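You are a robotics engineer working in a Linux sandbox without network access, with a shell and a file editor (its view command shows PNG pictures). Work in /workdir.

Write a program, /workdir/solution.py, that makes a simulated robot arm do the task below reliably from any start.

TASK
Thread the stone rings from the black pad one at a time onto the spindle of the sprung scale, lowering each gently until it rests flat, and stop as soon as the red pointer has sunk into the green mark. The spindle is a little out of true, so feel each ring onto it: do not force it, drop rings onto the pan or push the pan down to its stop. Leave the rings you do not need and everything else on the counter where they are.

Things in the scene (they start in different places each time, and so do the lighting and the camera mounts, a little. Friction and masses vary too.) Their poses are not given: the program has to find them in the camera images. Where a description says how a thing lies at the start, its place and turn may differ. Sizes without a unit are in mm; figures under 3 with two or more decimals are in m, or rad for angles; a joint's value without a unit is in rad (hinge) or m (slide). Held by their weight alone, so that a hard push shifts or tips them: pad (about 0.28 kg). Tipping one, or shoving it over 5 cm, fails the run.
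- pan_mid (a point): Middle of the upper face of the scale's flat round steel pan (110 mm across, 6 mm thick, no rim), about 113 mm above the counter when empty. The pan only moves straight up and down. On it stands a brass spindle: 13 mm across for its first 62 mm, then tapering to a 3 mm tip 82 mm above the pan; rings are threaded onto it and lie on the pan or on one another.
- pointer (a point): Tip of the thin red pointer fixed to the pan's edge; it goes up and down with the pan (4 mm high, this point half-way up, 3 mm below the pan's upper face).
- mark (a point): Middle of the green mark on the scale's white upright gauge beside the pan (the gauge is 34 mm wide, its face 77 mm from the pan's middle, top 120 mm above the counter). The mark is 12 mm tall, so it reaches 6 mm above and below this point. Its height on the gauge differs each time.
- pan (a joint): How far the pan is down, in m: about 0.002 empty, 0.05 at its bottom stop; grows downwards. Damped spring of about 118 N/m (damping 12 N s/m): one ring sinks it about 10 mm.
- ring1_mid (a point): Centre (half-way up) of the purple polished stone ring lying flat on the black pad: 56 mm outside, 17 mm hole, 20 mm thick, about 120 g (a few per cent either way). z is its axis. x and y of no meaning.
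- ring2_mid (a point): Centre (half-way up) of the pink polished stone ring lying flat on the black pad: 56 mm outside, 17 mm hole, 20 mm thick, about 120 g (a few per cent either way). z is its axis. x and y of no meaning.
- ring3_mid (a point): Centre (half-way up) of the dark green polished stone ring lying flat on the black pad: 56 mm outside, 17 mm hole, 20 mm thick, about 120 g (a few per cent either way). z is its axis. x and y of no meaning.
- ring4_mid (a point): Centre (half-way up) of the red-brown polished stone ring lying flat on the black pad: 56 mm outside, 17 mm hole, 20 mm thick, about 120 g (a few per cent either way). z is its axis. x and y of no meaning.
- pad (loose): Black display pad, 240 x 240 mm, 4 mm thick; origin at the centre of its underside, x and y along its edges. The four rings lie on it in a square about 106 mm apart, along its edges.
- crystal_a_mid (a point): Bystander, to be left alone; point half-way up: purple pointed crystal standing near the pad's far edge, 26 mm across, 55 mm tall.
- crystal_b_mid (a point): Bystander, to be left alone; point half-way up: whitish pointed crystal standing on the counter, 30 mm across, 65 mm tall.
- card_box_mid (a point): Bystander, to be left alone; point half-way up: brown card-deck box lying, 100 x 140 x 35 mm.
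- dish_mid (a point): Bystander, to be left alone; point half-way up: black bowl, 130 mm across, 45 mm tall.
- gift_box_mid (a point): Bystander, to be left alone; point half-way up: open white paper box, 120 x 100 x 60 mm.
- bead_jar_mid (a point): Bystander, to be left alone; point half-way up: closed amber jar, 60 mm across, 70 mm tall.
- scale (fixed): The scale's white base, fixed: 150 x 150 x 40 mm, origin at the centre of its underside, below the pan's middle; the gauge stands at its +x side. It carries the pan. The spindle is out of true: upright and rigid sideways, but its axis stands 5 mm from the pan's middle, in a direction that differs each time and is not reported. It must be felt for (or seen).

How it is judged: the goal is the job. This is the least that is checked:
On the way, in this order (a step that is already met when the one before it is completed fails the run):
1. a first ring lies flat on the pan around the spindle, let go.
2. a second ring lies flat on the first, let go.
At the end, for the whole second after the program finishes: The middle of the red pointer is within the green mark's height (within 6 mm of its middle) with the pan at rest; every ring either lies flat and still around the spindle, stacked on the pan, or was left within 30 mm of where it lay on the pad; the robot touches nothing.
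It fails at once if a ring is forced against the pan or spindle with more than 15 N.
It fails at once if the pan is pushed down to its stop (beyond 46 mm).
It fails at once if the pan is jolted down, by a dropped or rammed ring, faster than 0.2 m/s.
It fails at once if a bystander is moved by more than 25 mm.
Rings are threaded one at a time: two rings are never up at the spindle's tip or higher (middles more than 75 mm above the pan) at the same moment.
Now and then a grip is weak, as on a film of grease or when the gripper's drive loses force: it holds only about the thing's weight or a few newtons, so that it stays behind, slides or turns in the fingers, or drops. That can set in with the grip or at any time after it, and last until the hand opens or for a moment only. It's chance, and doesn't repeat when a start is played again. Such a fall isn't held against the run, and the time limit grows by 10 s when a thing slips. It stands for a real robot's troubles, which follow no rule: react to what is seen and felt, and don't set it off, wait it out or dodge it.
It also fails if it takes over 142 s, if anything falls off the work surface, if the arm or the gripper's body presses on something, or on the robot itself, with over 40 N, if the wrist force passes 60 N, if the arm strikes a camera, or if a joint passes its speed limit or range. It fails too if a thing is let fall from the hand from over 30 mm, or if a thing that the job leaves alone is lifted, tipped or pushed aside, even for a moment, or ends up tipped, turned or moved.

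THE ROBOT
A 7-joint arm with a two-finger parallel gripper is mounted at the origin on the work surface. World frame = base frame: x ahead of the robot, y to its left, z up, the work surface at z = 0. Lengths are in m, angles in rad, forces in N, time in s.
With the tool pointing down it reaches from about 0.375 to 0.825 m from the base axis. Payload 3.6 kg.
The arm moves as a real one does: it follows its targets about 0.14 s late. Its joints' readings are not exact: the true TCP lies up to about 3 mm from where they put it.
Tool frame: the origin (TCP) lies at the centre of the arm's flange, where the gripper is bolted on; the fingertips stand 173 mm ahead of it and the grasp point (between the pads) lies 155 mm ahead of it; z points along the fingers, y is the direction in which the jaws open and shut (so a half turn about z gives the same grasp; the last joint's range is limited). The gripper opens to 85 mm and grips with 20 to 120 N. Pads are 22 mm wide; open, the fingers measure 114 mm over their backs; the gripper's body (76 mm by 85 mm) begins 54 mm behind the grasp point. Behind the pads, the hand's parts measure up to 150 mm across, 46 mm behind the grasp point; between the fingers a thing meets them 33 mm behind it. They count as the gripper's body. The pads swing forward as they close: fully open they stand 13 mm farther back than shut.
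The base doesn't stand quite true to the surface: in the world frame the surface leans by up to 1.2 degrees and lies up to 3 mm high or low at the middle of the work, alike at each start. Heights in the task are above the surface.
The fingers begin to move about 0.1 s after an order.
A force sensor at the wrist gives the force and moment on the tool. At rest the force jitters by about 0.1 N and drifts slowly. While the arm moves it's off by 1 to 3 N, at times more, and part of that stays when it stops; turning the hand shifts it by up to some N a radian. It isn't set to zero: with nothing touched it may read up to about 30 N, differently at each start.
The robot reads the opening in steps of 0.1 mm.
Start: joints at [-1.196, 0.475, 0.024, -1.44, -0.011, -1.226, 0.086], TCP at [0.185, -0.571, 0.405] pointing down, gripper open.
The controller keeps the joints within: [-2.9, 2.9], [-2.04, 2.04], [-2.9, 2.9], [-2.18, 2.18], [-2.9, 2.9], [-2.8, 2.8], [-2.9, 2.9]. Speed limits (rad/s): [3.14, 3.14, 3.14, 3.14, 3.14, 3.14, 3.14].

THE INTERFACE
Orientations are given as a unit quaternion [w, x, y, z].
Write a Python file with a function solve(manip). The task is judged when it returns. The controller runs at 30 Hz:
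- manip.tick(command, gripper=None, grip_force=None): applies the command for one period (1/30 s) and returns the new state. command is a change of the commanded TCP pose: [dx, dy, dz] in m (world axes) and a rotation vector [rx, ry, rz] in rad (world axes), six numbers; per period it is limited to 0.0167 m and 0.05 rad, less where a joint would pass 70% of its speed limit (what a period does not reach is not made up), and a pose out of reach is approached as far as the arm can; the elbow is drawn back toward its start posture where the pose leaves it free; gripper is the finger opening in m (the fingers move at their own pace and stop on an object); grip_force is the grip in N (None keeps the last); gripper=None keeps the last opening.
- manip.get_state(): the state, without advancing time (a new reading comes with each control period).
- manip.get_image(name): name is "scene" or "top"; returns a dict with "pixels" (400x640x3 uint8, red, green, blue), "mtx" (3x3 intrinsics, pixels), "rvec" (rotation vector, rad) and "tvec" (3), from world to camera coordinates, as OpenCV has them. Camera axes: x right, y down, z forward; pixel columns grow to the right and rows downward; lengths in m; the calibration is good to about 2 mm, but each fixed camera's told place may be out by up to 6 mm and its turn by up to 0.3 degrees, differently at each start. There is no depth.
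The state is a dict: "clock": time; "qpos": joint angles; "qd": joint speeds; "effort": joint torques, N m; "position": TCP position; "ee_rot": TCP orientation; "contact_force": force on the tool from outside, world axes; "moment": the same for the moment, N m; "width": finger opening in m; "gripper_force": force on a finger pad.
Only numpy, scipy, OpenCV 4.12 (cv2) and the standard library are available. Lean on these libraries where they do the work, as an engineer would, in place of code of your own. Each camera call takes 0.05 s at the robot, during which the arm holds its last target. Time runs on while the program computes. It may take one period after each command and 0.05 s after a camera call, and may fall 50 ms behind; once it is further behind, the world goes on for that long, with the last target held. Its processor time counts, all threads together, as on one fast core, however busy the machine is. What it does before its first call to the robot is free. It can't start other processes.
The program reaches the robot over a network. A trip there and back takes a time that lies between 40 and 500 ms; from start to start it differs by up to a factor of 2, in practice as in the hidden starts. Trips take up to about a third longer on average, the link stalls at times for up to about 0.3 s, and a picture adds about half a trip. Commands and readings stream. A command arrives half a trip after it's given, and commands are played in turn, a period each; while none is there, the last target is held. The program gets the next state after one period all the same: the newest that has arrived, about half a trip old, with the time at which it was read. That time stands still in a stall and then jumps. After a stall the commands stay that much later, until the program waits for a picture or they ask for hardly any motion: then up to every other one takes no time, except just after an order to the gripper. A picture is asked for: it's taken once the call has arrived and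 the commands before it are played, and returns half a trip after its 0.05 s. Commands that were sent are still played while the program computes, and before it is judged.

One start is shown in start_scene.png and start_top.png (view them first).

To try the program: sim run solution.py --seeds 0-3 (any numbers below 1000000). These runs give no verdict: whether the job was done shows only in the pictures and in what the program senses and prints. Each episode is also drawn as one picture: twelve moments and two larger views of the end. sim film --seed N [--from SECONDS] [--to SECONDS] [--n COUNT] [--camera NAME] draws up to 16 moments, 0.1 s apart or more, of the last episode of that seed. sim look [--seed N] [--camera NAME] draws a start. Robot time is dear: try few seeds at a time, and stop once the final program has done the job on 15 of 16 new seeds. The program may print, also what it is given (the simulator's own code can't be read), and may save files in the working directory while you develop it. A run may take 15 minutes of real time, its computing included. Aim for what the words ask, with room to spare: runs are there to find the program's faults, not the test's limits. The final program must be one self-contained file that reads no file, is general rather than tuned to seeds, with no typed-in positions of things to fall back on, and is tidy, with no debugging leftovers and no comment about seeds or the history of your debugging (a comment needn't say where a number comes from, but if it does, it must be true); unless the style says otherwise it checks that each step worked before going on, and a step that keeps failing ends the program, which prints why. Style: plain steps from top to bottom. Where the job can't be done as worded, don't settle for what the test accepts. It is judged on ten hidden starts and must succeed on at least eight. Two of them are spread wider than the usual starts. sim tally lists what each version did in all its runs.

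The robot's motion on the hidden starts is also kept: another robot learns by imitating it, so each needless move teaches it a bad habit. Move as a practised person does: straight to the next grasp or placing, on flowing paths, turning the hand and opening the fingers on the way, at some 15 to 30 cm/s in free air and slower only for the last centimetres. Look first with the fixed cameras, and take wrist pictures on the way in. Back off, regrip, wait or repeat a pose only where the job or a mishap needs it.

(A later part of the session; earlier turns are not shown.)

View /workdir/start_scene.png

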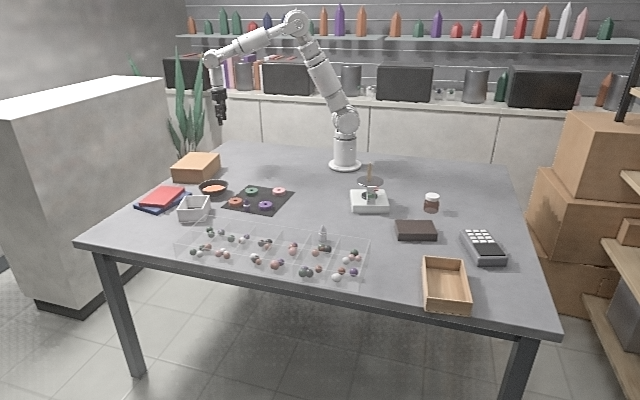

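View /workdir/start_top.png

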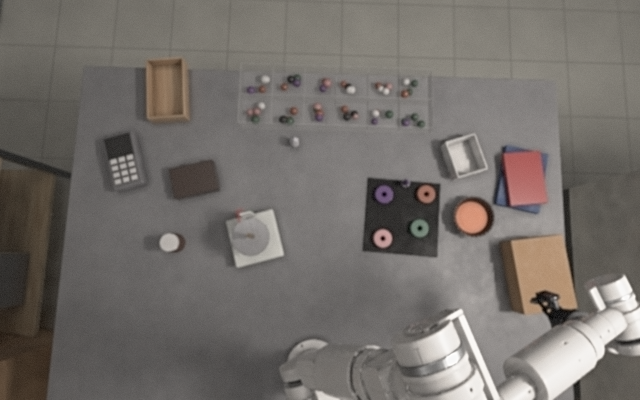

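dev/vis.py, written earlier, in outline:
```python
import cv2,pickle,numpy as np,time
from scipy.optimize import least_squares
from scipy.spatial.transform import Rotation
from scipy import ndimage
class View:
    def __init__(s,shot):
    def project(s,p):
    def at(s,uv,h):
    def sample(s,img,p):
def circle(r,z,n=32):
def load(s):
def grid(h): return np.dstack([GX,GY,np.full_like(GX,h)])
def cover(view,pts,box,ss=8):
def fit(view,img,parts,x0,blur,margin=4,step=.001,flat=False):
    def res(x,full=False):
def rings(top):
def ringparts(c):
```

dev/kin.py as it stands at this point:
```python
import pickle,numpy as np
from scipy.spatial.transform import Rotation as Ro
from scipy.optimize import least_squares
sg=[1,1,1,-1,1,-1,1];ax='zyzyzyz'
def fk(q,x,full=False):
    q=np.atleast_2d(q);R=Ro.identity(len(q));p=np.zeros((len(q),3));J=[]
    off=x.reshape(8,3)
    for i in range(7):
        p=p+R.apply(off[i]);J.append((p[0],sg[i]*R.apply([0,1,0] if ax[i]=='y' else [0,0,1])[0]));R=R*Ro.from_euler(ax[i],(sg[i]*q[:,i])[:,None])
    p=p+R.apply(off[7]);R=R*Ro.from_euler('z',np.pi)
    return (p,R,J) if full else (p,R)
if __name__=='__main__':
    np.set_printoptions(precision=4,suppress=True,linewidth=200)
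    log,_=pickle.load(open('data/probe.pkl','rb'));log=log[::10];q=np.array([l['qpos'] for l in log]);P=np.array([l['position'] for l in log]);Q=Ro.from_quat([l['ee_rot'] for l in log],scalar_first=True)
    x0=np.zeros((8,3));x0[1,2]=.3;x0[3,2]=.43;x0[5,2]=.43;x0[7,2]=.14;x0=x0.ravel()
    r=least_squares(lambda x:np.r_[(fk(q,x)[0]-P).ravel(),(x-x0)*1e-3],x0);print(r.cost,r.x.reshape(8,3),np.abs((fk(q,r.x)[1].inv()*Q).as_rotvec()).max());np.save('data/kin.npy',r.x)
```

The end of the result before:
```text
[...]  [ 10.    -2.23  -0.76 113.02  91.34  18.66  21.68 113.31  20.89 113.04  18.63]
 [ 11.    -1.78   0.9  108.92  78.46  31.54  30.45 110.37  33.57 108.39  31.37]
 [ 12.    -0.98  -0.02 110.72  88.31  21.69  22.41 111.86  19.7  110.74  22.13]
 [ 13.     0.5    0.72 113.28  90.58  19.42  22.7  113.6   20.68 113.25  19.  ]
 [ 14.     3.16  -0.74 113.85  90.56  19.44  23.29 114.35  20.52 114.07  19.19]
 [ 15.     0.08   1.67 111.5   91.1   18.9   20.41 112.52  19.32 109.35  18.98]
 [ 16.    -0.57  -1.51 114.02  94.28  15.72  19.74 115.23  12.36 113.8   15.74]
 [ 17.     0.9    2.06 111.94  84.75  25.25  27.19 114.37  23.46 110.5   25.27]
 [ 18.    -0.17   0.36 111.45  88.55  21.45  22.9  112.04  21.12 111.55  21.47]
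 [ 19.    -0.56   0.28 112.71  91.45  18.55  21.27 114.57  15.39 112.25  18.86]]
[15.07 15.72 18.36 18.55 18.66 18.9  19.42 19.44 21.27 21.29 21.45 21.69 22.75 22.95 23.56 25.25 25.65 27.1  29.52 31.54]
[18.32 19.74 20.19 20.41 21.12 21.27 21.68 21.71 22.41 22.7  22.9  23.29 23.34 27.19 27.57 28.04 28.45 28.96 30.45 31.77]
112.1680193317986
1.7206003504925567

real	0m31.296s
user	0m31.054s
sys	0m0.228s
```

```bash
cd /workdir; cat > dev/t6.py <<'E'
import sys;sys.path.insert(0,'dev')
from vis import *
T=[];S=[]
for s in range(0,20,2):
    top,sc=load(s)
    X,Y=np.meshgrid(np.arange(.15,-.1,-.001),np.arange(.15,-.15,-.001),indexing='ij')
    im=top.sample(top.rgb,np.dstack([X,Y,np.full_like(X,.015)]))[...,::-1].copy();cv2.circle(im,(150,150),2,(0,0,255),-1);cv2.circle(im,(150,150),100,(0,0,255),1);T.append(im)
    d=sc.eye[:2]/np.linalg.norm(sc.eye[:2]);Z,Y=np.meshgrid(np.arange(.2,-.05,-.001),np.arange(-.15,.1499,.001),indexing='ij')
    im=sc.sample(sc.rgb,np.dstack([-Y*d[1],Y*d[0],Z]))[...,::-1].copy();cv2.circle(im,(150,200),2,(0,0,255),-1);S.append(im)
g=lambda L,n:np.vstack([np.hstack(L[i:i+n]) for i in range(0,len(L),n)])
cv2.imwrite('/tmp/a.png',np.vstack([g(T,5),g(S,5)]))
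E
python3 dev/t6.py
```

View /tmp/a.png

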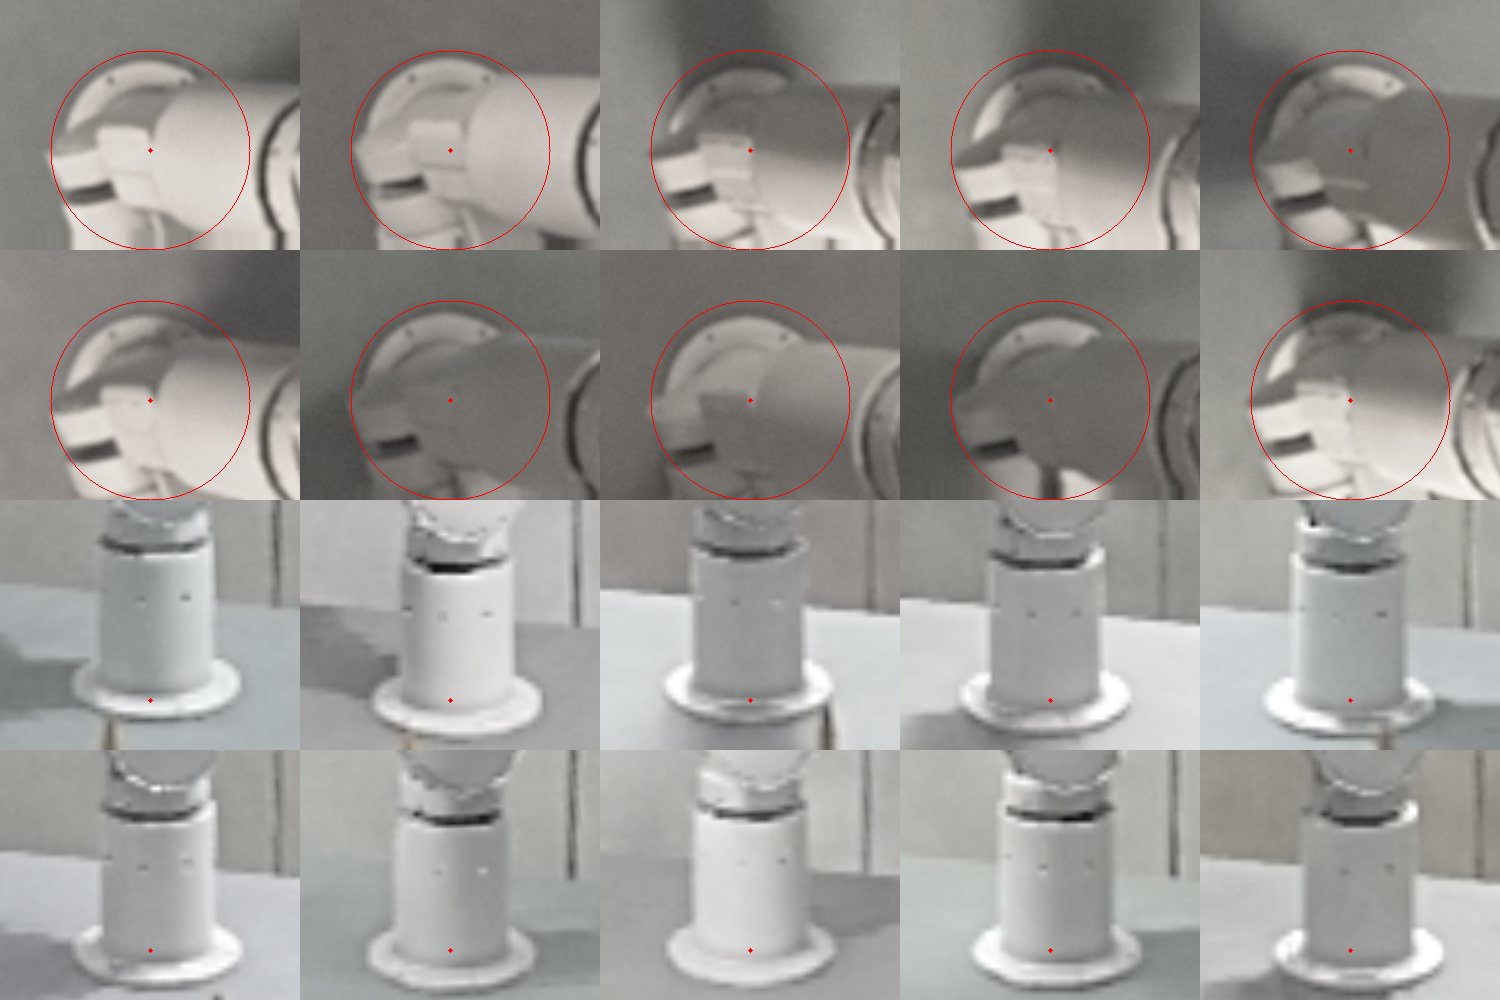

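```bash
cd /workdir; cat > dev/t7.py <<'E'
import sys;sys.path.insert(0,'dev')
import vis
from vis import *
vis.LEAN=Rotation.from_rotvec([-.0082,.003,0]);vis.ORG=np.array([0,0,-.0009])
np.set_printoptions(precision=1,suppress=True,linewidth=200)
def arc(r,z,a0,a1,n=50):
    a=np.radians(np.linspace(a0,a1,n));return np.c_[r*np.cos(a),r*np.sin(a),np.full(n,z)]
def edge_shift(v,curves,reach):
    sh=np.mgrid[-reach:reach+.01:.1,-reach:reach+.01:.1].reshape(2,-1).T.astype(np.float32);tot=0
    for pts in curves:
        uv=v.project(pts);t=np.gradient(uv,axis=0);n=t[:,::-1]*[1,-1]/np.linalg.norm(t,axis=1)[:,None]*.7
        a,b=[cv2.remap(v.luma,(uv+k*n+sh[:,None]).astype(np.float32),None,cv2.INTER_CUBIC) for k in (1,-1)]
        tot=tot+np.sqrt(np.abs(a-b)+4).sum(1)
    return sh[np.argmax(tot)],tot.max()
V=[load(s) for s in range(20)]
for r in (.082,.084,.085,.086,.088):
    print(r,np.mean([edge_shift(sc,[arc(r,.016,50,140,25),arc(r,.016,-115,-25,25)],4)[1] for t,sc in V]),np.mean([edge_shift(t,[arc(r,.016,-22,68)],4)[1] for t,sc in V]))
out=[]
for s,(top,sc) in enumerate(V):
    st,_=edge_shift(top,[arc(.085,.016,-22,68)],4)
    ss,_=edge_shift(sc,[arc(.085,.016,85,140,20),arc(.085,.016,-115,-60,20),arc(.085,0,-60,85,40),np.linspace([-.0125,.054,.04],[-.0125,.054,.14],20),np.linspace([.0125,-.054,.04],[.0125,-.054,.14],20)],4)
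    G=[]
    for corr in (0,1):
        if corr:
            for v,d in((top,st),(sc,ss)):v.P=np.array([[1,0,d[0]],[0,1,d[1]],[0,0,1]])@v.P
        g=[]
        for xy,_ in rings(top)[:4]:
            a,e,_=fit(top,top.luma,lambda x:ringparts([*x,.014]),xy,.8,3)
            b,e2,_=fit(sc,sc.chroma,lambda x:ringparts([a[0],x[0],x[1]])[2:],[a[1],.014],1.9,4)
            p,gap=tri(top,np.r_[a,.014],sc,np.r_[a[0],b]);g.append([p[2]-.014,gap[1]])
        G+=[*np.median(g,0)*1e3]
    print(s,st,ss,np.array(G));out.append([*st,*ss,*G])
print(np.mean(out,0),np.std(out,0))
E
python3 dev/t7.py
```

```text
0.082 389.18997 335.67902
0.084 403.31946 335.28333
0.085 397.31656 334.93283
0.086 382.57776 334.2724
0.088 333.09076 332.0849
0 [-0.9 -1.1] [ 1.3 -3.7] [13.   2.  -2.6  1.7]
1 [-2.9  1.8] [ 0.1 -0.3] [-5.4 -9.3 -4.7  0.2]
2 [-0.4 -2.1] [ 1.4 -0.3] [-0.7  9.5 -4.8  2.5]
3 [ 1.5 -0.2] [-0.7 -0.8] [-1.6  3.8 -4.8  3. ]
4 [-0.2  1.3] [-0.6 -3.1] [ 7.1 -5.9 -4.5  0.4]
5 [-0.7  0.4] [-0.7 -2.5] [ 4.4 -5.3 -5.7  1. ]
6 [1.8 0.9] [-1.4 -1.3] [ 0.5 -3.5 -3.5 -1.1]
7 [1.5 0.1] [ 1.  -2.3] [ 6.   4.8 -3.8 -2. ]
8 [0.7 0.2] [-0.4  1.5] [-1.5  0.4  5.8 -1.6]
9 [-1.  -2.2] [ 1. -1.] [ 3.8  4.2 -5.   1.5]
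10 [-0.5  0.4] [1.3 1.5] [0.8 4.7 7.2 0.7]
11 [0.8 2.8] [-1.2 -2.6] [ 2.1 -6.7 -5.8  1.5]
12 [-1.1 -0.5] [0.  0.1] [-2.6 -3.7 -3.1 -1.2]
13 [-0.8 -1.3] [ 1.  -0.9] [ 4.   2.4 -2.2 -0.8]
14 [-0.5  0.6] [-0.2 -0.7] [-3.  -4.  -5.2 -0.8]
15 [-0.4  0.3] [ 0.7 -0.5] [-2.   1.3 -4.   0.8]
16 [2.  1.1] [ 1.1 -0.3] [-6.4 10.  -5.6  2. ]
17 [-1.9  2.4] [-0.4 -0.7] [ -4.7 -11.5  -4.8  -1.2]
18 [-0.4 -0.7] [1.6 0.1] [-4.9  3.  -5.1 -2.1]
19 [-0.8 -1.7] [-0.3 -2.6] [ 9.9 -4.9 -4.  -1.4]
[-0.2  0.1  0.2 -1.   0.9 -0.4 -3.3  0.2] [1.2 1.4 0.9 1.4 5.2 5.8 3.4 1.5]
```

```bash
cd /workdir; cat > dev/t8.py <<'E'
import sys;sys.path.insert(0,'dev')
import vis
from vis import *
vis.LEAN=Rotation.from_rotvec([-.0082,.003,0]);vis.ORG=np.array([0,0,-.0009])
np.set_printoptions(precision=1,suppress=True,linewidth=200)
pose=np.load('/tmp/pose.npy');V=[load(s) for s in range(20)]
def run(name,fn,blur=1.95,parts=lambda x:[SP+[*x,.113]],m=4):
    D=[]
    for s,(top,sc) in enumerate(V):
        sp,e,_=fit(top,fn(top),parts,pose[s,3:],blur,m);D.append((sp-pose[s,:2])*1e3)
    D=np.array(D);r=np.linalg.norm(D,axis=1)
    c=least_squares(lambda c:np.linalg.norm(D-c,axis=1)-5,[0,0]);print(name,r,'rms',np.sqrt(np.mean((r-5)**2)).round(2),c.x,np.std(c.fun).round(2));return D
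B=lambda t:cv2.GaussianBlur(t.luma,(0,0),1.7)
a=run('cb',lambda t:t.chroma[...,1]);b=run('cr',lambda t:t.chroma[...,0]);run('both',lambda t:t.chroma)
print((a-b).T)
run('cb/l',lambda t:t.chroma[...,1]/B(t));run('both/l',lambda t:t.chroma/B(t)[...,None])
run('cb/l2',lambda t:t.chroma[...,1]/B(t),m=5)
def tint(t):
    r=t.chroma/B(t)[...,None];return r
for s,(top,sc) in enumerate(V):
    top.r=top.chroma/B(top)[...,None];X,Y=np.meshgrid(np.arange(-.04,.04,.003),np.arange(-.04,.04,.003));top.r0=np.median(top.sample(top.r,np.dstack([X+pose[s,0],Y+pose[s,1],X*0+.113])).reshape(-1,2),0)
run('detint',lambda t:t.chroma-B(t)[...,None]*t.r0)
run('detint/l',lambda t:(t.chroma-B(t)[...,None]*t.r0)/B(t)[...,None]**2)
run('both/l .5',lambda t:(t.r-t.r0),blur=1.7)
ims=[]
for s,(top,sc) in enumerate(V):
    X,Y=np.meshgrid(np.arange(.04,-.04,-.0004),np.arange(.04,-.04,-.0004),indexing='ij');P=np.dstack([X+pose[s,0],Y+pose[s,1],X*0+.113])
    im=top.sample(top.rgb,P)[...,::-1].copy()
    q=np.array([top.at(u,.113) for u in top.project(SP+[*pose[s,3:],.113])])[:,:2]-pose[s,:2]
    cv2.polylines(im,[cv2.convexHull(((.04-q[:,::-1])/.0004).astype(np.int32))],True,(255,0,0));cv2.circle(im,(100,100),12,(0,0,255));ims.append(im)
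g=lambda L,n:np.vstack([np.hstack(L[i:i+n]) for i in range(0,len(L),n)])
cv2.imwrite('/tmp/a.png',cv2.resize(g(ims,5),None,fx=1.5,fy=1.5))
E
python3 dev/t8.py
```

View /tmp/a.png

```text
cb [7.  3.8 3.9 5.5 4.5 5.8 4.5 8.3 6.1 1.7 7.3 3.1 3.  4.1 6.9 6.1 4.9 7.4 6.1 6.8] rms 1.74 [1.1 1.4] 1.02
cr [6.9 3.8 4.2 4.8 5.1 5.7 4.5 8.  5.8 1.5 7.4 3.2 3.3 4.4 6.8 6.2 4.8 8.9 5.9 6.7] rms 1.8 [1.  1.4] 1.06
both [7.  3.8 4.  5.3 4.6 5.7 4.5 8.2 6.  1.6 7.3 3.1 3.1 4.2 6.9 6.2 4.9 8.2 6.  6.7] rms 1.76 [1.1 1.4] 1.02
[[ 0.3  0.1  0.3 -0.5  0.4  0.  -0.4  0.1  0.4  0.  -0.1  0.1  0.2  0.4 -0.1  0.2 -0.1 -1.3  0.3  0.1]
 [-0.1  0.1 -0.2 -0.5  0.4  0.3 -0.3  0.4  0.3 -0.3 -0.2  0.1  0.1  0.7  0.1  0.1  0.  -0.8  0.2 -0.1]]
cb/l [6.4 4.4 4.5 6.9 4.4 5.7 4.9 7.2 5.9 2.7 7.  4.2 3.8 4.8 6.4 6.3 5.1 6.8 5.9 6.2] rms 1.29 [0.5 0.8] 0.9
both/l [6.3 4.4 4.6 6.9 4.5 5.7 5.  7.  5.7 2.6 7.  4.3 3.8 4.8 6.3 6.4 5.1 7.4 5.8 6.2] rms 1.3 [0.5 0.8] 0.93
cb/l2 [6.2 4.5 4.5 6.9 4.4 5.8 4.9 7.2 5.7 2.8 6.9 4.2 3.8 4.8 6.3 6.4 5.  6.6 5.7 6.1] rms 1.22 [0.4 0.7] 0.89
detint [6.7 4.  4.2 6.  4.6 5.7 4.7 7.7 5.9 2.1 7.3 3.6 3.4 4.5 6.7 6.3 4.9 7.9 5.9 6.5] rms 1.56 [0.8 1.1] 0.97
detint/l [5.9 4.9 5.1 7.8 4.4 5.7 5.2 6.4 5.7 3.1 6.7 4.8 4.1 5.1 6.  6.4 5.3 7.  5.7 5.9] rms 1.18 [0.3 0.4] 0.93
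both/l .5 [6.3 4.5 4.6 6.9 4.5 5.7 4.9 7.1 5.7 2.6 7.  4.2 3.8 4.8 6.3 6.4 5.  7.3 5.8 6.1] rms 1.3 [0.5 0.8] 0.93
```

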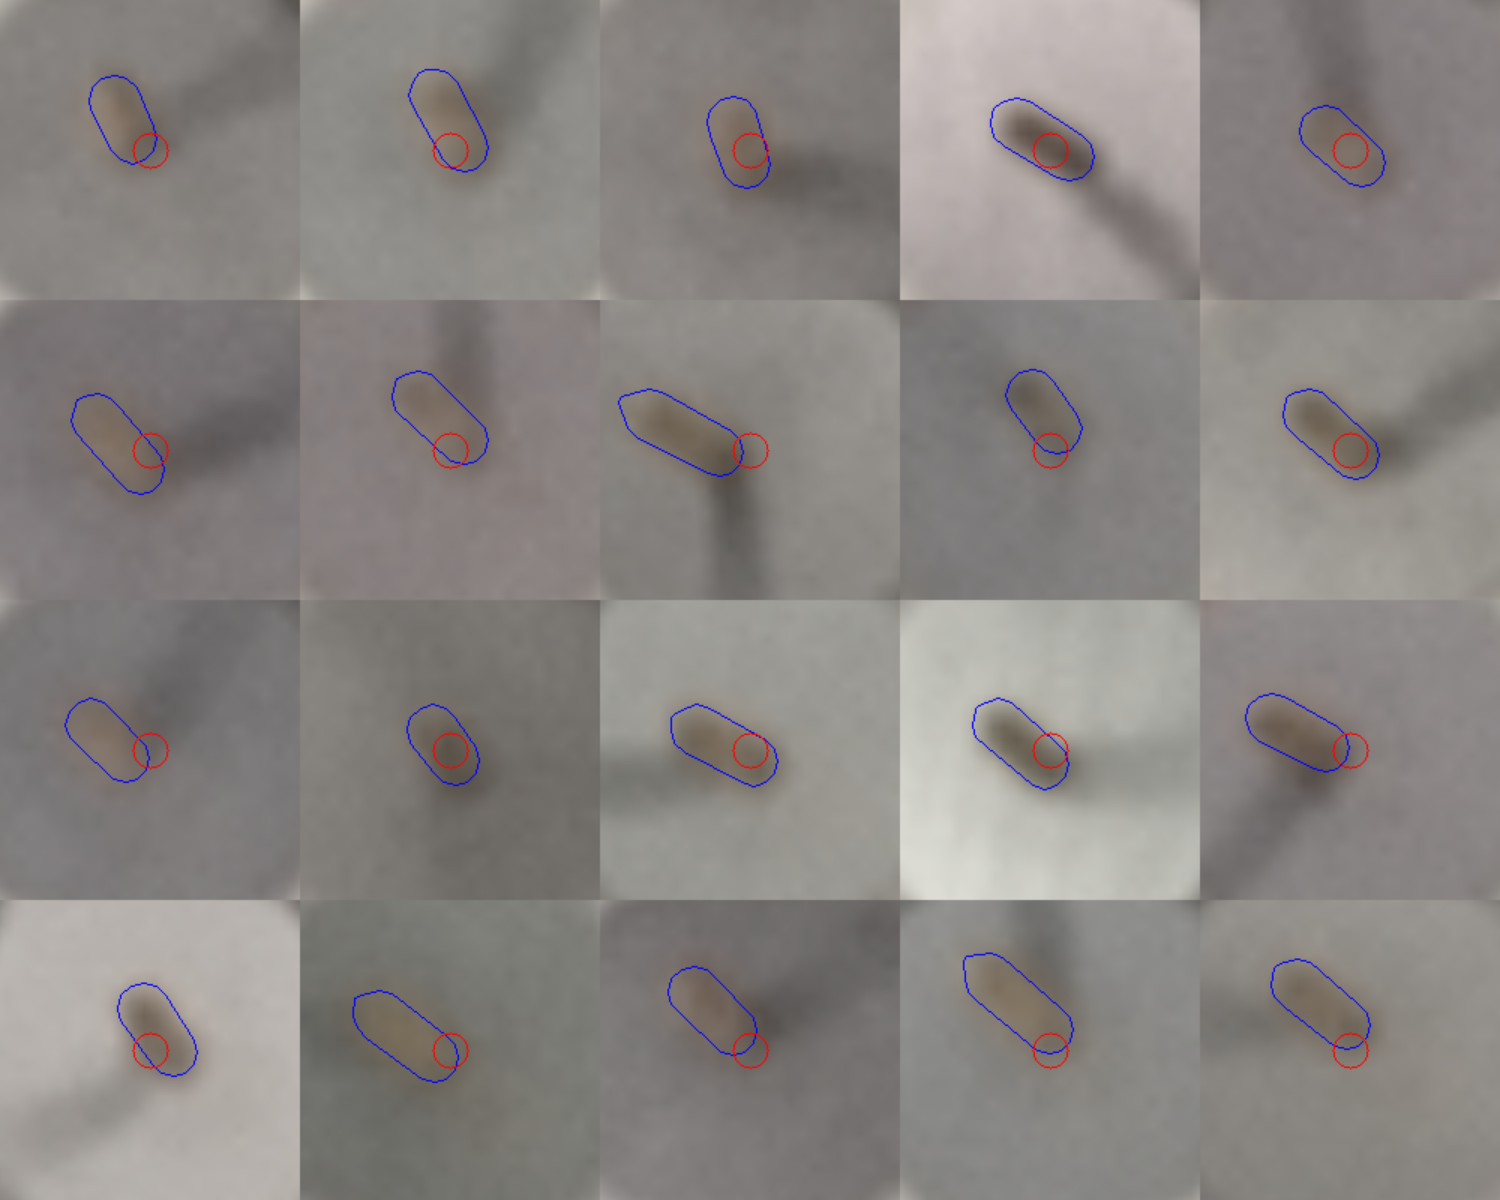

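```bash
cd /workdir; cat > dev/t9.py <<'E'
import sys;sys.path.insert(0,'dev')
import vis
from vis import *
vis.LEAN=Rotation.from_rotvec([-.0082,.003,0]);vis.ORG=np.array([0,0,-.0009])
np.set_printoptions(precision=3,suppress=True,linewidth=200)
pose=np.load('/tmp/pose.npy');ims=[]
G=lambda im,s:cv2.GaussianBlur(im,(0,0),s)
for s in range(20):
    top,sc=load(s)
    def yel(v):
        h=v.chroma/(G(v.luma,1.7)+20)[...,None];return h[...,0]-h[...,1]
    y=yel(top);k=cv2.getStructuringElement(cv2.MORPH_ELLIPSE,(21,21));rim=np.zeros((21,21),np.uint8);cv2.circle(rim,(10,10),10,1,1)
    a=top.sample(y-cv2.dilate(y,rim),grid(.15))
    y=yel(sc);side=np.zeros((1,13),np.uint8);side[0,[0,-1]]=1;bar=cv2.dilate(y-cv2.dilate(y,side),np.ones((3,7),np.uint8))
    b=np.min([sc.sample(bar,grid(h)) for h in (.13,.15,.17)],0)
    S=np.minimum(a,b);pk=np.argwhere(S==ndimage.maximum_filter(S,15));pk=sorted(pk,key=lambda p:-S[tuple(p)])[:2];p=tuple(pk[0])
    print(s,np.array([GX[p],GY[p]])-pose[s,3:],a[p].round(3),b[p].round(3),S[tuple(pk[1])].round(3))
    L=np.log(top.luma+25);k=cv2.getStructuringElement(cv2.MORPH_ELLIPSE,(13,13))
    op=cv2.morphologyEx(L,cv2.MORPH_TOPHAT,k);cl=cv2.morphologyEx(L,cv2.MORPH_BLACKHAT,k)
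    c=np.abs(L-cv2.medianBlur(top.luma.astype(np.uint8),15).astype(np.float32).__add__(25).__class__.__call__(L.shape)*0) if 0 else np.abs(L-np.log(cv2.medianBlur(top.luma.astype(np.uint8),21)+25.))
    h=top.chroma/(G(top.luma,1.7)+20)[...,None];blue=cv2.morphologyEx(h[...,1].copy(),cv2.MORPH_TOPHAT,cv2.getStructuringElement(cv2.MORPH_ELLIPSE,(21,21)))
    im=top.rgb[...,::-1].copy();im[op>.13]=(0,0,255);im[blue>.04]=(255,0,0);ims.append(im[100:300,170:510])
g=lambda L,n:np.vstack([np.hstack(L[i:i+n]) for i in range(0,len(L),n)])
cv2.imwrite('/tmp/a.png',cv2.resize(g(ims,4),None,fx=1.3,fy=1.3))
E
python3 dev/t9.py
cat > dev/reach.py <<'E'
import sys;sys.path.insert(0,'dev')
from kin import *
x=np.load('data/kin.npy');q0=np.array([-1.196,.475,.024,-1.44,-.011,-1.226,.086])
def ik(q,p,R,n=40):
    p0,R0=fk(q,x);rv=(R*R0.inv()).as_rotvec()[0]
    for i in range(n+10):
        u=min(1,(i+1)/n);pc,Rc,J=fk(q,x,True);Jm=np.array([np.r_[np.cross(a,pc[0]-o),a] for o,a in J]).T
        e=np.r_[(p0+(p-p0)*u-pc)[0],(Ro.from_rotvec(rv*u)*R0*Rc.inv()).as_rotvec()[0]];P=np.linalg.pinv(Jm)
        q=q+P@e+.1*(np.eye(7)-P@Jm)@(q0-q)
    return q
np.set_printoptions(precision=2,suppress=True,linewidth=200)
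for th,z in ((-20,.014),(20,.11)):
  for r in (.4,.5,.6,.7):
    for rel in (50,70,90,110,130,150,180):
        R=Ro.from_euler('z',np.radians(th+rel))*Ro.from_euler('y',np.pi+np.radians(40));g=np.array([r*np.cos(np.radians(th)),r*np.sin(np.radians(th)),z])
        w=g-R.apply([0,0,.308]);d=np.linalg.norm(w-[0,0,.277])
        if d>.4:print(th,r,rel,round(d,3),ik(q0,g-R.apply([0,0,.165]),R))
E
python3 dev/reach.py
```

View /tmp/a.png

```text
0 [-0.     0.002] 0.092 0.102 0.027
1 [-0.001 -0.001] 0.095 0.107 0.021
2 [-0.002  0.   ] 0.096 0.126 0.016
3 [-0.  0.] 0.061 0.108 0.054
4 [-0.005 -0.005] 0.065 0.062 0.011
5 [-0.001 -0.001] 0.103 0.121 0.045
6 [0.003 0.003] 0.062 0.054 0.021
7 [-0.    -0.002] 0.096 0.112 0.018
8 [ 0.001 -0.   ] 0.065 0.085 0.042
9 [-0.002 -0.002] 0.076 0.106 0.024
10 [0.004 0.002] 0.086 0.081 0.005
11 [-0.    -0.002] 0.059 0.088 0.01
12 [0.002 0.002] 0.083 0.081 0.038
13 [-0.    -0.002] 0.068 0.13 0.058
14 [0.001 0.002] 0.099 0.093 0.02
15 [0. 0.] 0.073 0.126 0.02
16 [-0.001  0.   ] 0.1 0.118 0.046
17 [-0.002 -0.004] 0.094 0.123 0.079
18 [0.005 0.001] 0.086 0.07 0.043
19 [-0. -0.] 0.076 0.137 0.042
-20 0.4 50 0.549 [ 0.45  1.08 -0.71 -1.71  0.23 -1.12  2.31]
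-20 0.4 70 0.504 [ 0.63  1.13 -0.82 -1.82  0.26 -0.91  2.05]
-20 0.4 90 0.447 [ 0.8   1.19 -0.93 -1.95  0.39 -0.68  1.71]
-20 0.5 50 0.646 [ 0.28  1.12 -0.61 -1.43  0.12 -1.26  2.37]
-20 0.5 70 0.598 [ 0.45  1.13 -0.72 -1.58  0.11 -1.03  2.13]
-20 0.5 90 0.538 [ 0.62  1.19 -0.86 -1.73  0.22 -0.76  1.8 ]
-20 0.5 110 0.471 [ 0.73  1.22 -0.95 -1.88  0.42 -0.47  1.38]
-20 0.5 130 0.403 [ 0.73  1.13 -0.89 -2.04  0.64 -0.14  0.86]
-20 0.6 50 0.743 [ 0.12  1.2  -0.48 -1.1   0.01 -1.45  2.42]
-20 0.6 70 0.694 [ 0.27  1.17 -0.59 -1.29 -0.03 -1.19  2.18]
-20 0.6 90 0.632 [ 0.43  1.18 -0.74 -1.48  0.04 -0.88  1.89]
-20 0.6 110 0.565 [ 0.56  1.22 -0.89 -1.65  0.24 -0.57  1.48]
-20 0.6 130 0.497 [ 0.59  1.17 -0.89 -1.81  0.46 -0.24  0.98]
-20 0.6 150 0.441 [ 0.42  0.95 -0.64 -1.97  0.61  0.1   0.37]
-20 0.6 180 0.403 [-0.31  0.64  0.09 -2.2   0.28  0.41 -0.2 ]
-20 0.7 50 0.841 [-0.04  1.35 -0.3  -0.63 -0.15 -1.73  2.44]
-20 0.7 70 0.79 [ 0.1   1.26 -0.43 -0.92 -0.17 -1.4   2.2 ]
-20 0.7 90 0.728 [ 0.24  1.22 -0.58 -1.17 -0.14 -1.05  1.95]
-20 0.7 110 0.66 [ 0.38  1.23 -0.77 -1.38  0.02 -0.69  1.6 ]
-20 0.7 130 0.593 [ 0.44  1.21 -0.84 -1.56  0.27 -0.36  1.12]
-20 0.7 150 0.538 [ 0.34  1.05 -0.68 -1.71  0.43 -0.05  0.54]
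-20 0.7 180 0.503 [-0.25  0.75 -0.02 -1.92  0.21  0.23 -0.13]
20 0.4 50 0.553 [ 0.63  0.61  0.1  -1.86 -0.37 -1.34  2.87]
20 0.4 70 0.508 [ 0.59  0.53  0.28 -2.05 -0.6  -1.25  2.84]
20 0.4 90 0.452 [ 0.48  0.44  0.5  -2.26 -0.83 -1.16  2.82]
20 0.5 50 0.649 [ 0.68  0.78 -0.04 -1.54 -0.34 -1.44  2.71]
20 0.5 70 0.601 [ 0.65  0.67  0.12 -1.75 -0.58 -1.31  2.65]
20 0.5 90 0.542 [ 0.55  0.57  0.32 -1.98 -0.85 -1.19  2.63]
20 0.5 110 0.476 [ 0.36  0.49  0.55 -2.22 -1.14 -1.09  2.62]
20 0.5 130 0.408 [ 0.07  0.43  0.85 -2.44 -1.45 -1.01  2.6 ]
20 0.6 50 0.746 [ 0.67  0.97 -0.12 -1.16 -0.3  -1.6   2.57]
20 0.6 70 0.697 [ 0.69  0.85 -0.02 -1.4  -0.52 -1.4   2.47]
20 0.6 90 0.636 [ 0.62  0.72  0.14 -1.66 -0.79 -1.22  2.43]
20 0.6 110 0.568 [ 0.46  0.61  0.36 -1.93 -1.1  -1.07  2.42]
20 0.6 130 0.501 [ 0.17  0.54  0.65 -2.17 -1.44 -0.97  2.41]
20 0.6 150 0.445 [-0.23  0.56  1.03 -2.36 -1.76 -0.95  2.3 ]
20 0.6 180 0.408 [ 0.51  0.45 -0.06 -2.14  0.3   0.15 -0.21]
20 0.7 50 0.844 [ 0.61  1.21 -0.1  -0.63 -0.33 -1.86  2.46]
20 0.7 70 0.793 [ 0.67  1.06 -0.09 -0.97 -0.48 -1.56  2.3 ]
20 0.7 90 0.731 [ 0.67  0.91 -0.   -1.29 -0.69 -1.28  2.21]
20 0.7 110 0.663 [ 0.58  0.77  0.15 -1.59 -0.97 -1.05  2.18]
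20 0.7 130 0.596 [ 0.36  0.66  0.37 -1.86 -1.33 -0.88  2.18]
20 0.7 150 0.542 [ 0.02  0.61  0.68 -2.06 -1.69 -0.78  2.12]
20 0.7 180 0.507 [ 0.52  0.59 -0.11 -1.9   0.11  0.04 -0.01]
```

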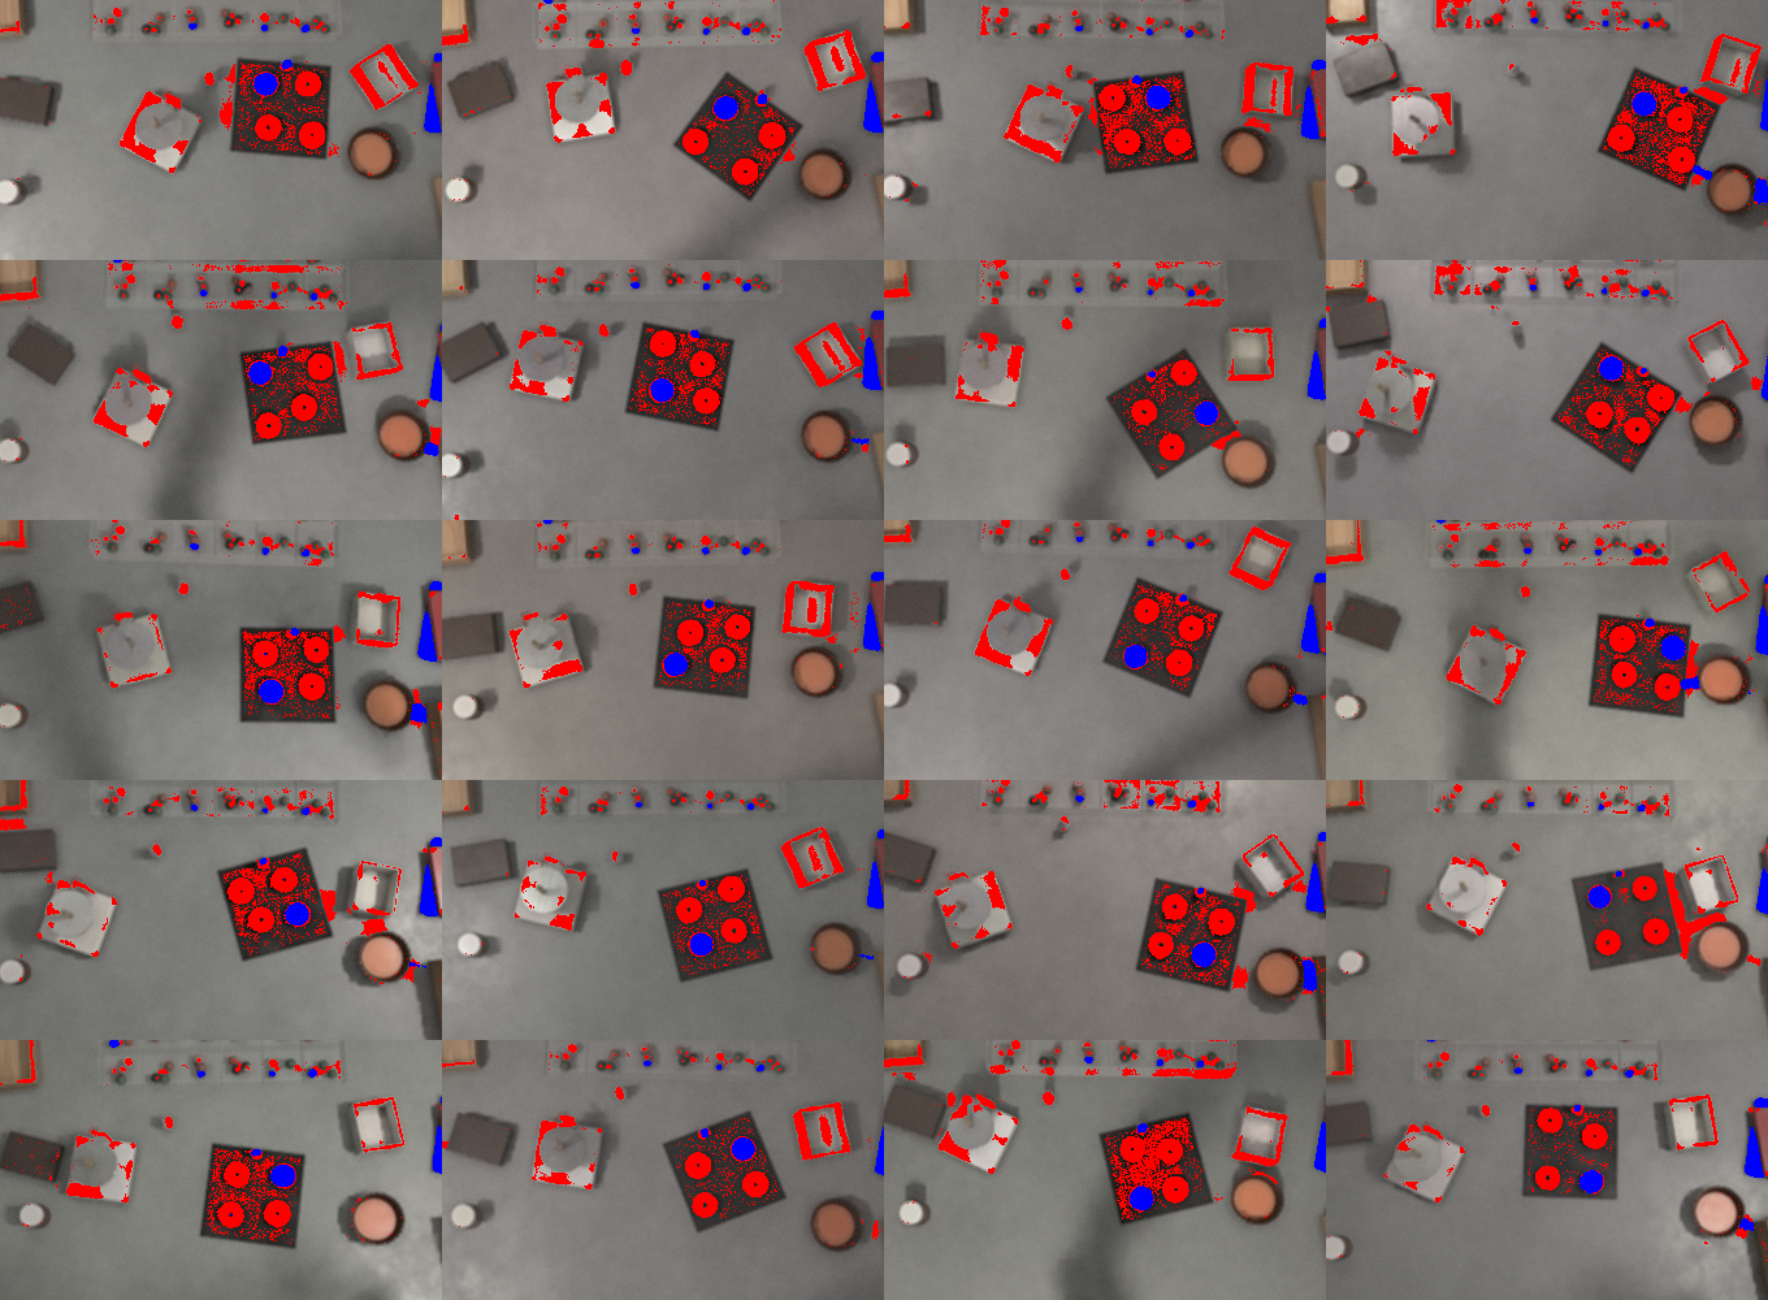

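```bash
cd /workdir; cat > dev/null.py <<'E'
import sys;sys.path.insert(0,'dev')
from kin import *
np.set_printoptions(precision=3,suppress=True,linewidth=200)
x=np.load('data/kin.npy');q0=np.array([-1.196,.475,.024,-1.44,-.011,-1.226,.086])
log,_=pickle.load(open('data/probe.pkl','rb'))
for l in log[:24:2]:print(l['clock'],l['position']*1e3,l['cmd']*1e3)
A=[];b=[]
for i in range(30,len(log)-8,8):
    q=log[i]['qpos'];pc,Rc,J=fk(q,x,True);Jm=np.array([np.r_[np.cross(a,pc[0]-o),a] for o,a in J]).T;n=np.linalg.svd(Jm)[2][-1];n*=np.sign(n[2])
    v=n@np.mean([l['qd'] for l in log[i-3:i+4]],0);A.append(n*(q0-q));b.append(v)
    if i%40==30:print(log[i]['clock'],log[i]['tag'],n,round(n@(q0-q),3),round(v,4))
A=np.array(A);print(np.linalg.lstsq(A,b,rcond=None)[:2],np.sum(np.square(b)))
for l in log[1150::60]:
    q=l['qpos'];pc,Rc,J=fk(q,x,True);Jm=np.array([np.r_[np.cross(a,pc[0]-o),a] for o,a in J]).T
i=[k for k,l in enumerate(log) if l['tag']=='hold'][10];j=i-30
print(log[i]['moment']-log[j]['moment'],np.cross([0,0,-.173],log[i]['contact_force']-log[j]['contact_force']))
for tag in ('d0.015','d0.04','d0.08'):
    k=[k for k,l in enumerate(log) if l['tag']==tag];L=log[k[0]:k[-1]+20]
    print(tag,np.std([l['moment'] for l in L],0),np.std([l['contact_force'] for l in L],0))
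E
python3 dev/null.py
```

```text
0.0 [ 184.483 -570.315  403.019] [ 184.628 -570.051  402.901]
0.0 [ 184.483 -570.315  403.019] [ 185.756 -567.993  401.982]
0.0 [ 184.483 -570.315  403.019] [ 187.937 -564.012  400.205]
0.0 [ 184.483 -570.315  403.019] [ 191.093 -558.253  397.633]
0.0667 [ 184.511 -570.302  403.035] [ 195.146 -550.856  394.331]
0.1667 [ 184.508 -570.298  403.041] [ 200.018 -541.964  390.361]
0.2333 [ 184.52  -570.295  403.042] [ 205.631 -531.72   385.787]
0.3333 [ 184.51  -570.293  403.063] [ 211.908 -520.266  380.672]
0.3917 [ 184.506 -570.214  403.315] [ 218.769 -507.744  375.081]
0.4583 [ 185.187 -569.067  403.327] [ 226.138 -494.296  369.077]
0.5333 [ 187.23  -565.377  401.819] [ 233.935 -480.066  362.723]
0.6 [ 190.289 -560.152  399.571] [ 242.084 -465.195  356.084]
0.7917 go [-0.502 -0.124  0.721 -0.152 -0.33   0.02   0.284] 0.003 -0.0217
2.2 go [-0.546 -0.105  0.671 -0.145 -0.329  0.014  0.335] 0.096 -0.0951
3.5417 down [-0.418 -0.103  0.534 -0.15  -0.512  0.042  0.493] 0.079 -0.0743
4.8583 down [-0.403 -0.11   0.521 -0.149 -0.525  0.053  0.502] 0.142 -0.0492
6.1917 down [-0.386 -0.114  0.505 -0.148 -0.541  0.062  0.515] 0.177 -0.0327
7.5333 hold [-0.375 -0.117  0.494 -0.148 -0.55   0.068  0.522] 0.206 -0.027
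8.7833 go [-0.479 -0.14   0.616 -0.146 -0.427  0.048  0.408] 0.332 -0.0013
10.2083 go [-0.426 -0.116  0.643 -0.16  -0.468  0.031  0.382] 0.289 -0.0132
11.5333 w [-0.341 -0.098  0.631 -0.173 -0.558  0.022  0.366] 0.208 -0.0148
12.875 down [-0.334 -0.099  0.617 -0.173 -0.571  0.025  0.376] 0.209 -0.0073
14.2167 hold [-0.331 -0.099  0.613 -0.173 -0.575  0.026  0.378] 0.212 -0.0037
15.525 up [-0.332 -0.1    0.615 -0.172 -0.574  0.027  0.377] 0.218 -0.0069
16.875 go [-0.411 -0.114  0.645 -0.162 -0.482  0.031  0.377] 0.32 -0.0062
18.1583 go [-0.535 -0.137  0.653 -0.142 -0.353  0.031  0.351] 0.547 -0.0782
19.475 down [-0.393 -0.131  0.511 -0.145 -0.527  0.076  0.512] 0.385 -0.0
20.825 down [-0.382 -0.129  0.499 -0.145 -0.538  0.08   0.522] 0.374 -0.0095
22.2 down [-0.368 -0.127  0.484 -0.144 -0.55   0.084  0.533] 0.361 -0.0116
23.5417 down [-0.353 -0.124  0.468 -0.143 -0.562  0.089  0.545] 0.348 -0.0103
24.8333 up [-0.346 -0.124  0.461 -0.143 -0.567  0.091  0.55 ] 0.348 -0.0002
26.0583 go [-0.505 -0.161  0.632 -0.14  -0.391  0.048  0.38 ] 0.677 -0.0186
27.5167 go [-0.52  -0.132  0.65  -0.145 -0.37   0.032  0.362] 0.747 -0.0301
28.8583 w [-0.409 -0.115  0.541 -0.151 -0.517  0.052  0.484] 0.453 -0.0357
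30.1167 down [-0.4   -0.118  0.532 -0.15  -0.526  0.058  0.491] 0.463 -0.0235
31.5417 down [-0.386 -0.118  0.518 -0.15  -0.539  0.064  0.501] 0.452 -0.0156
32.8833 down [-0.375 -0.118  0.505 -0.149 -0.55   0.069  0.511] 0.436 -0.0108
34.1833 down [-0.364 -0.117  0.493 -0.149 -0.56   0.073  0.519] 0.417 -0.0089
35.5333 up [-0.365 -0.118  0.494 -0.149 -0.559  0.074  0.518] 0.43 -0.0066
36.8417 tilt [-0.472 -0.164  0.63  -0.144 -0.427  0.017  0.387] 0.775 0.0208
38.2 tilt [-0.38  -0.256  0.656 -0.129 -0.446 -0.114  0.363] 0.544 0.1061
40.7333 d0.015 [-0.395 -0.243  0.681 -0.13  -0.413 -0.142  0.336] 0.512 0.0085
42.075 d0.015 [-0.411 -0.23   0.682 -0.132 -0.405 -0.149  0.331] 0.489 0.054
43.3917 d0.015 [-0.42  -0.22   0.679 -0.134 -0.403 -0.155  0.332] 0.453 0.0333
44.7167 w [-0.424 -0.214  0.673 -0.135 -0.407 -0.16   0.336] 0.41 0.0227
46.0583 up [-0.428 -0.209  0.674 -0.135 -0.404 -0.163  0.334] 0.4 0.0163
47.3917 w [-0.445 -0.203  0.704 -0.134 -0.362 -0.157  0.301] 0.523 0.0125
48.725 d0.04 [-0.445 -0.202  0.697 -0.135 -0.37  -0.16   0.308] 0.488 0.0052
50.0083 w [-0.436 -0.202  0.678 -0.135 -0.394 -0.166  0.327] 0.401 0.0031
51.4 w [-0.448 -0.199  0.701 -0.135 -0.364 -0.16   0.303] 0.499 0.0055
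52.6917 d0.08 [-0.451 -0.197  0.707 -0.135 -0.355 -0.158  0.297] 0.521 0.0063
54.075 w [-0.439 -0.2    0.68  -0.136 -0.391 -0.167  0.325] 0.403 -0.0002
55.3917 w [-0.45  -0.198  0.704 -0.135 -0.359 -0.16   0.3  ] 0.507 0.0015
(array([-0.033,  0.312,  0.393,  0.633,  0.53 ,  0.475, -0.111]), array([0.088])) 0.3216150829821234
[ 0.776  0.828 -0.001] [0.737 0.712 0.   ]
d0.015 [0.004 0.004 0.004] [0.218 0.212 0.246]
d0.04 [0.006 0.005 0.004] [0.24  0.238 0.327]
d0.08 [0.008 0.011 0.005] [0.288 0.326 0.482]
```

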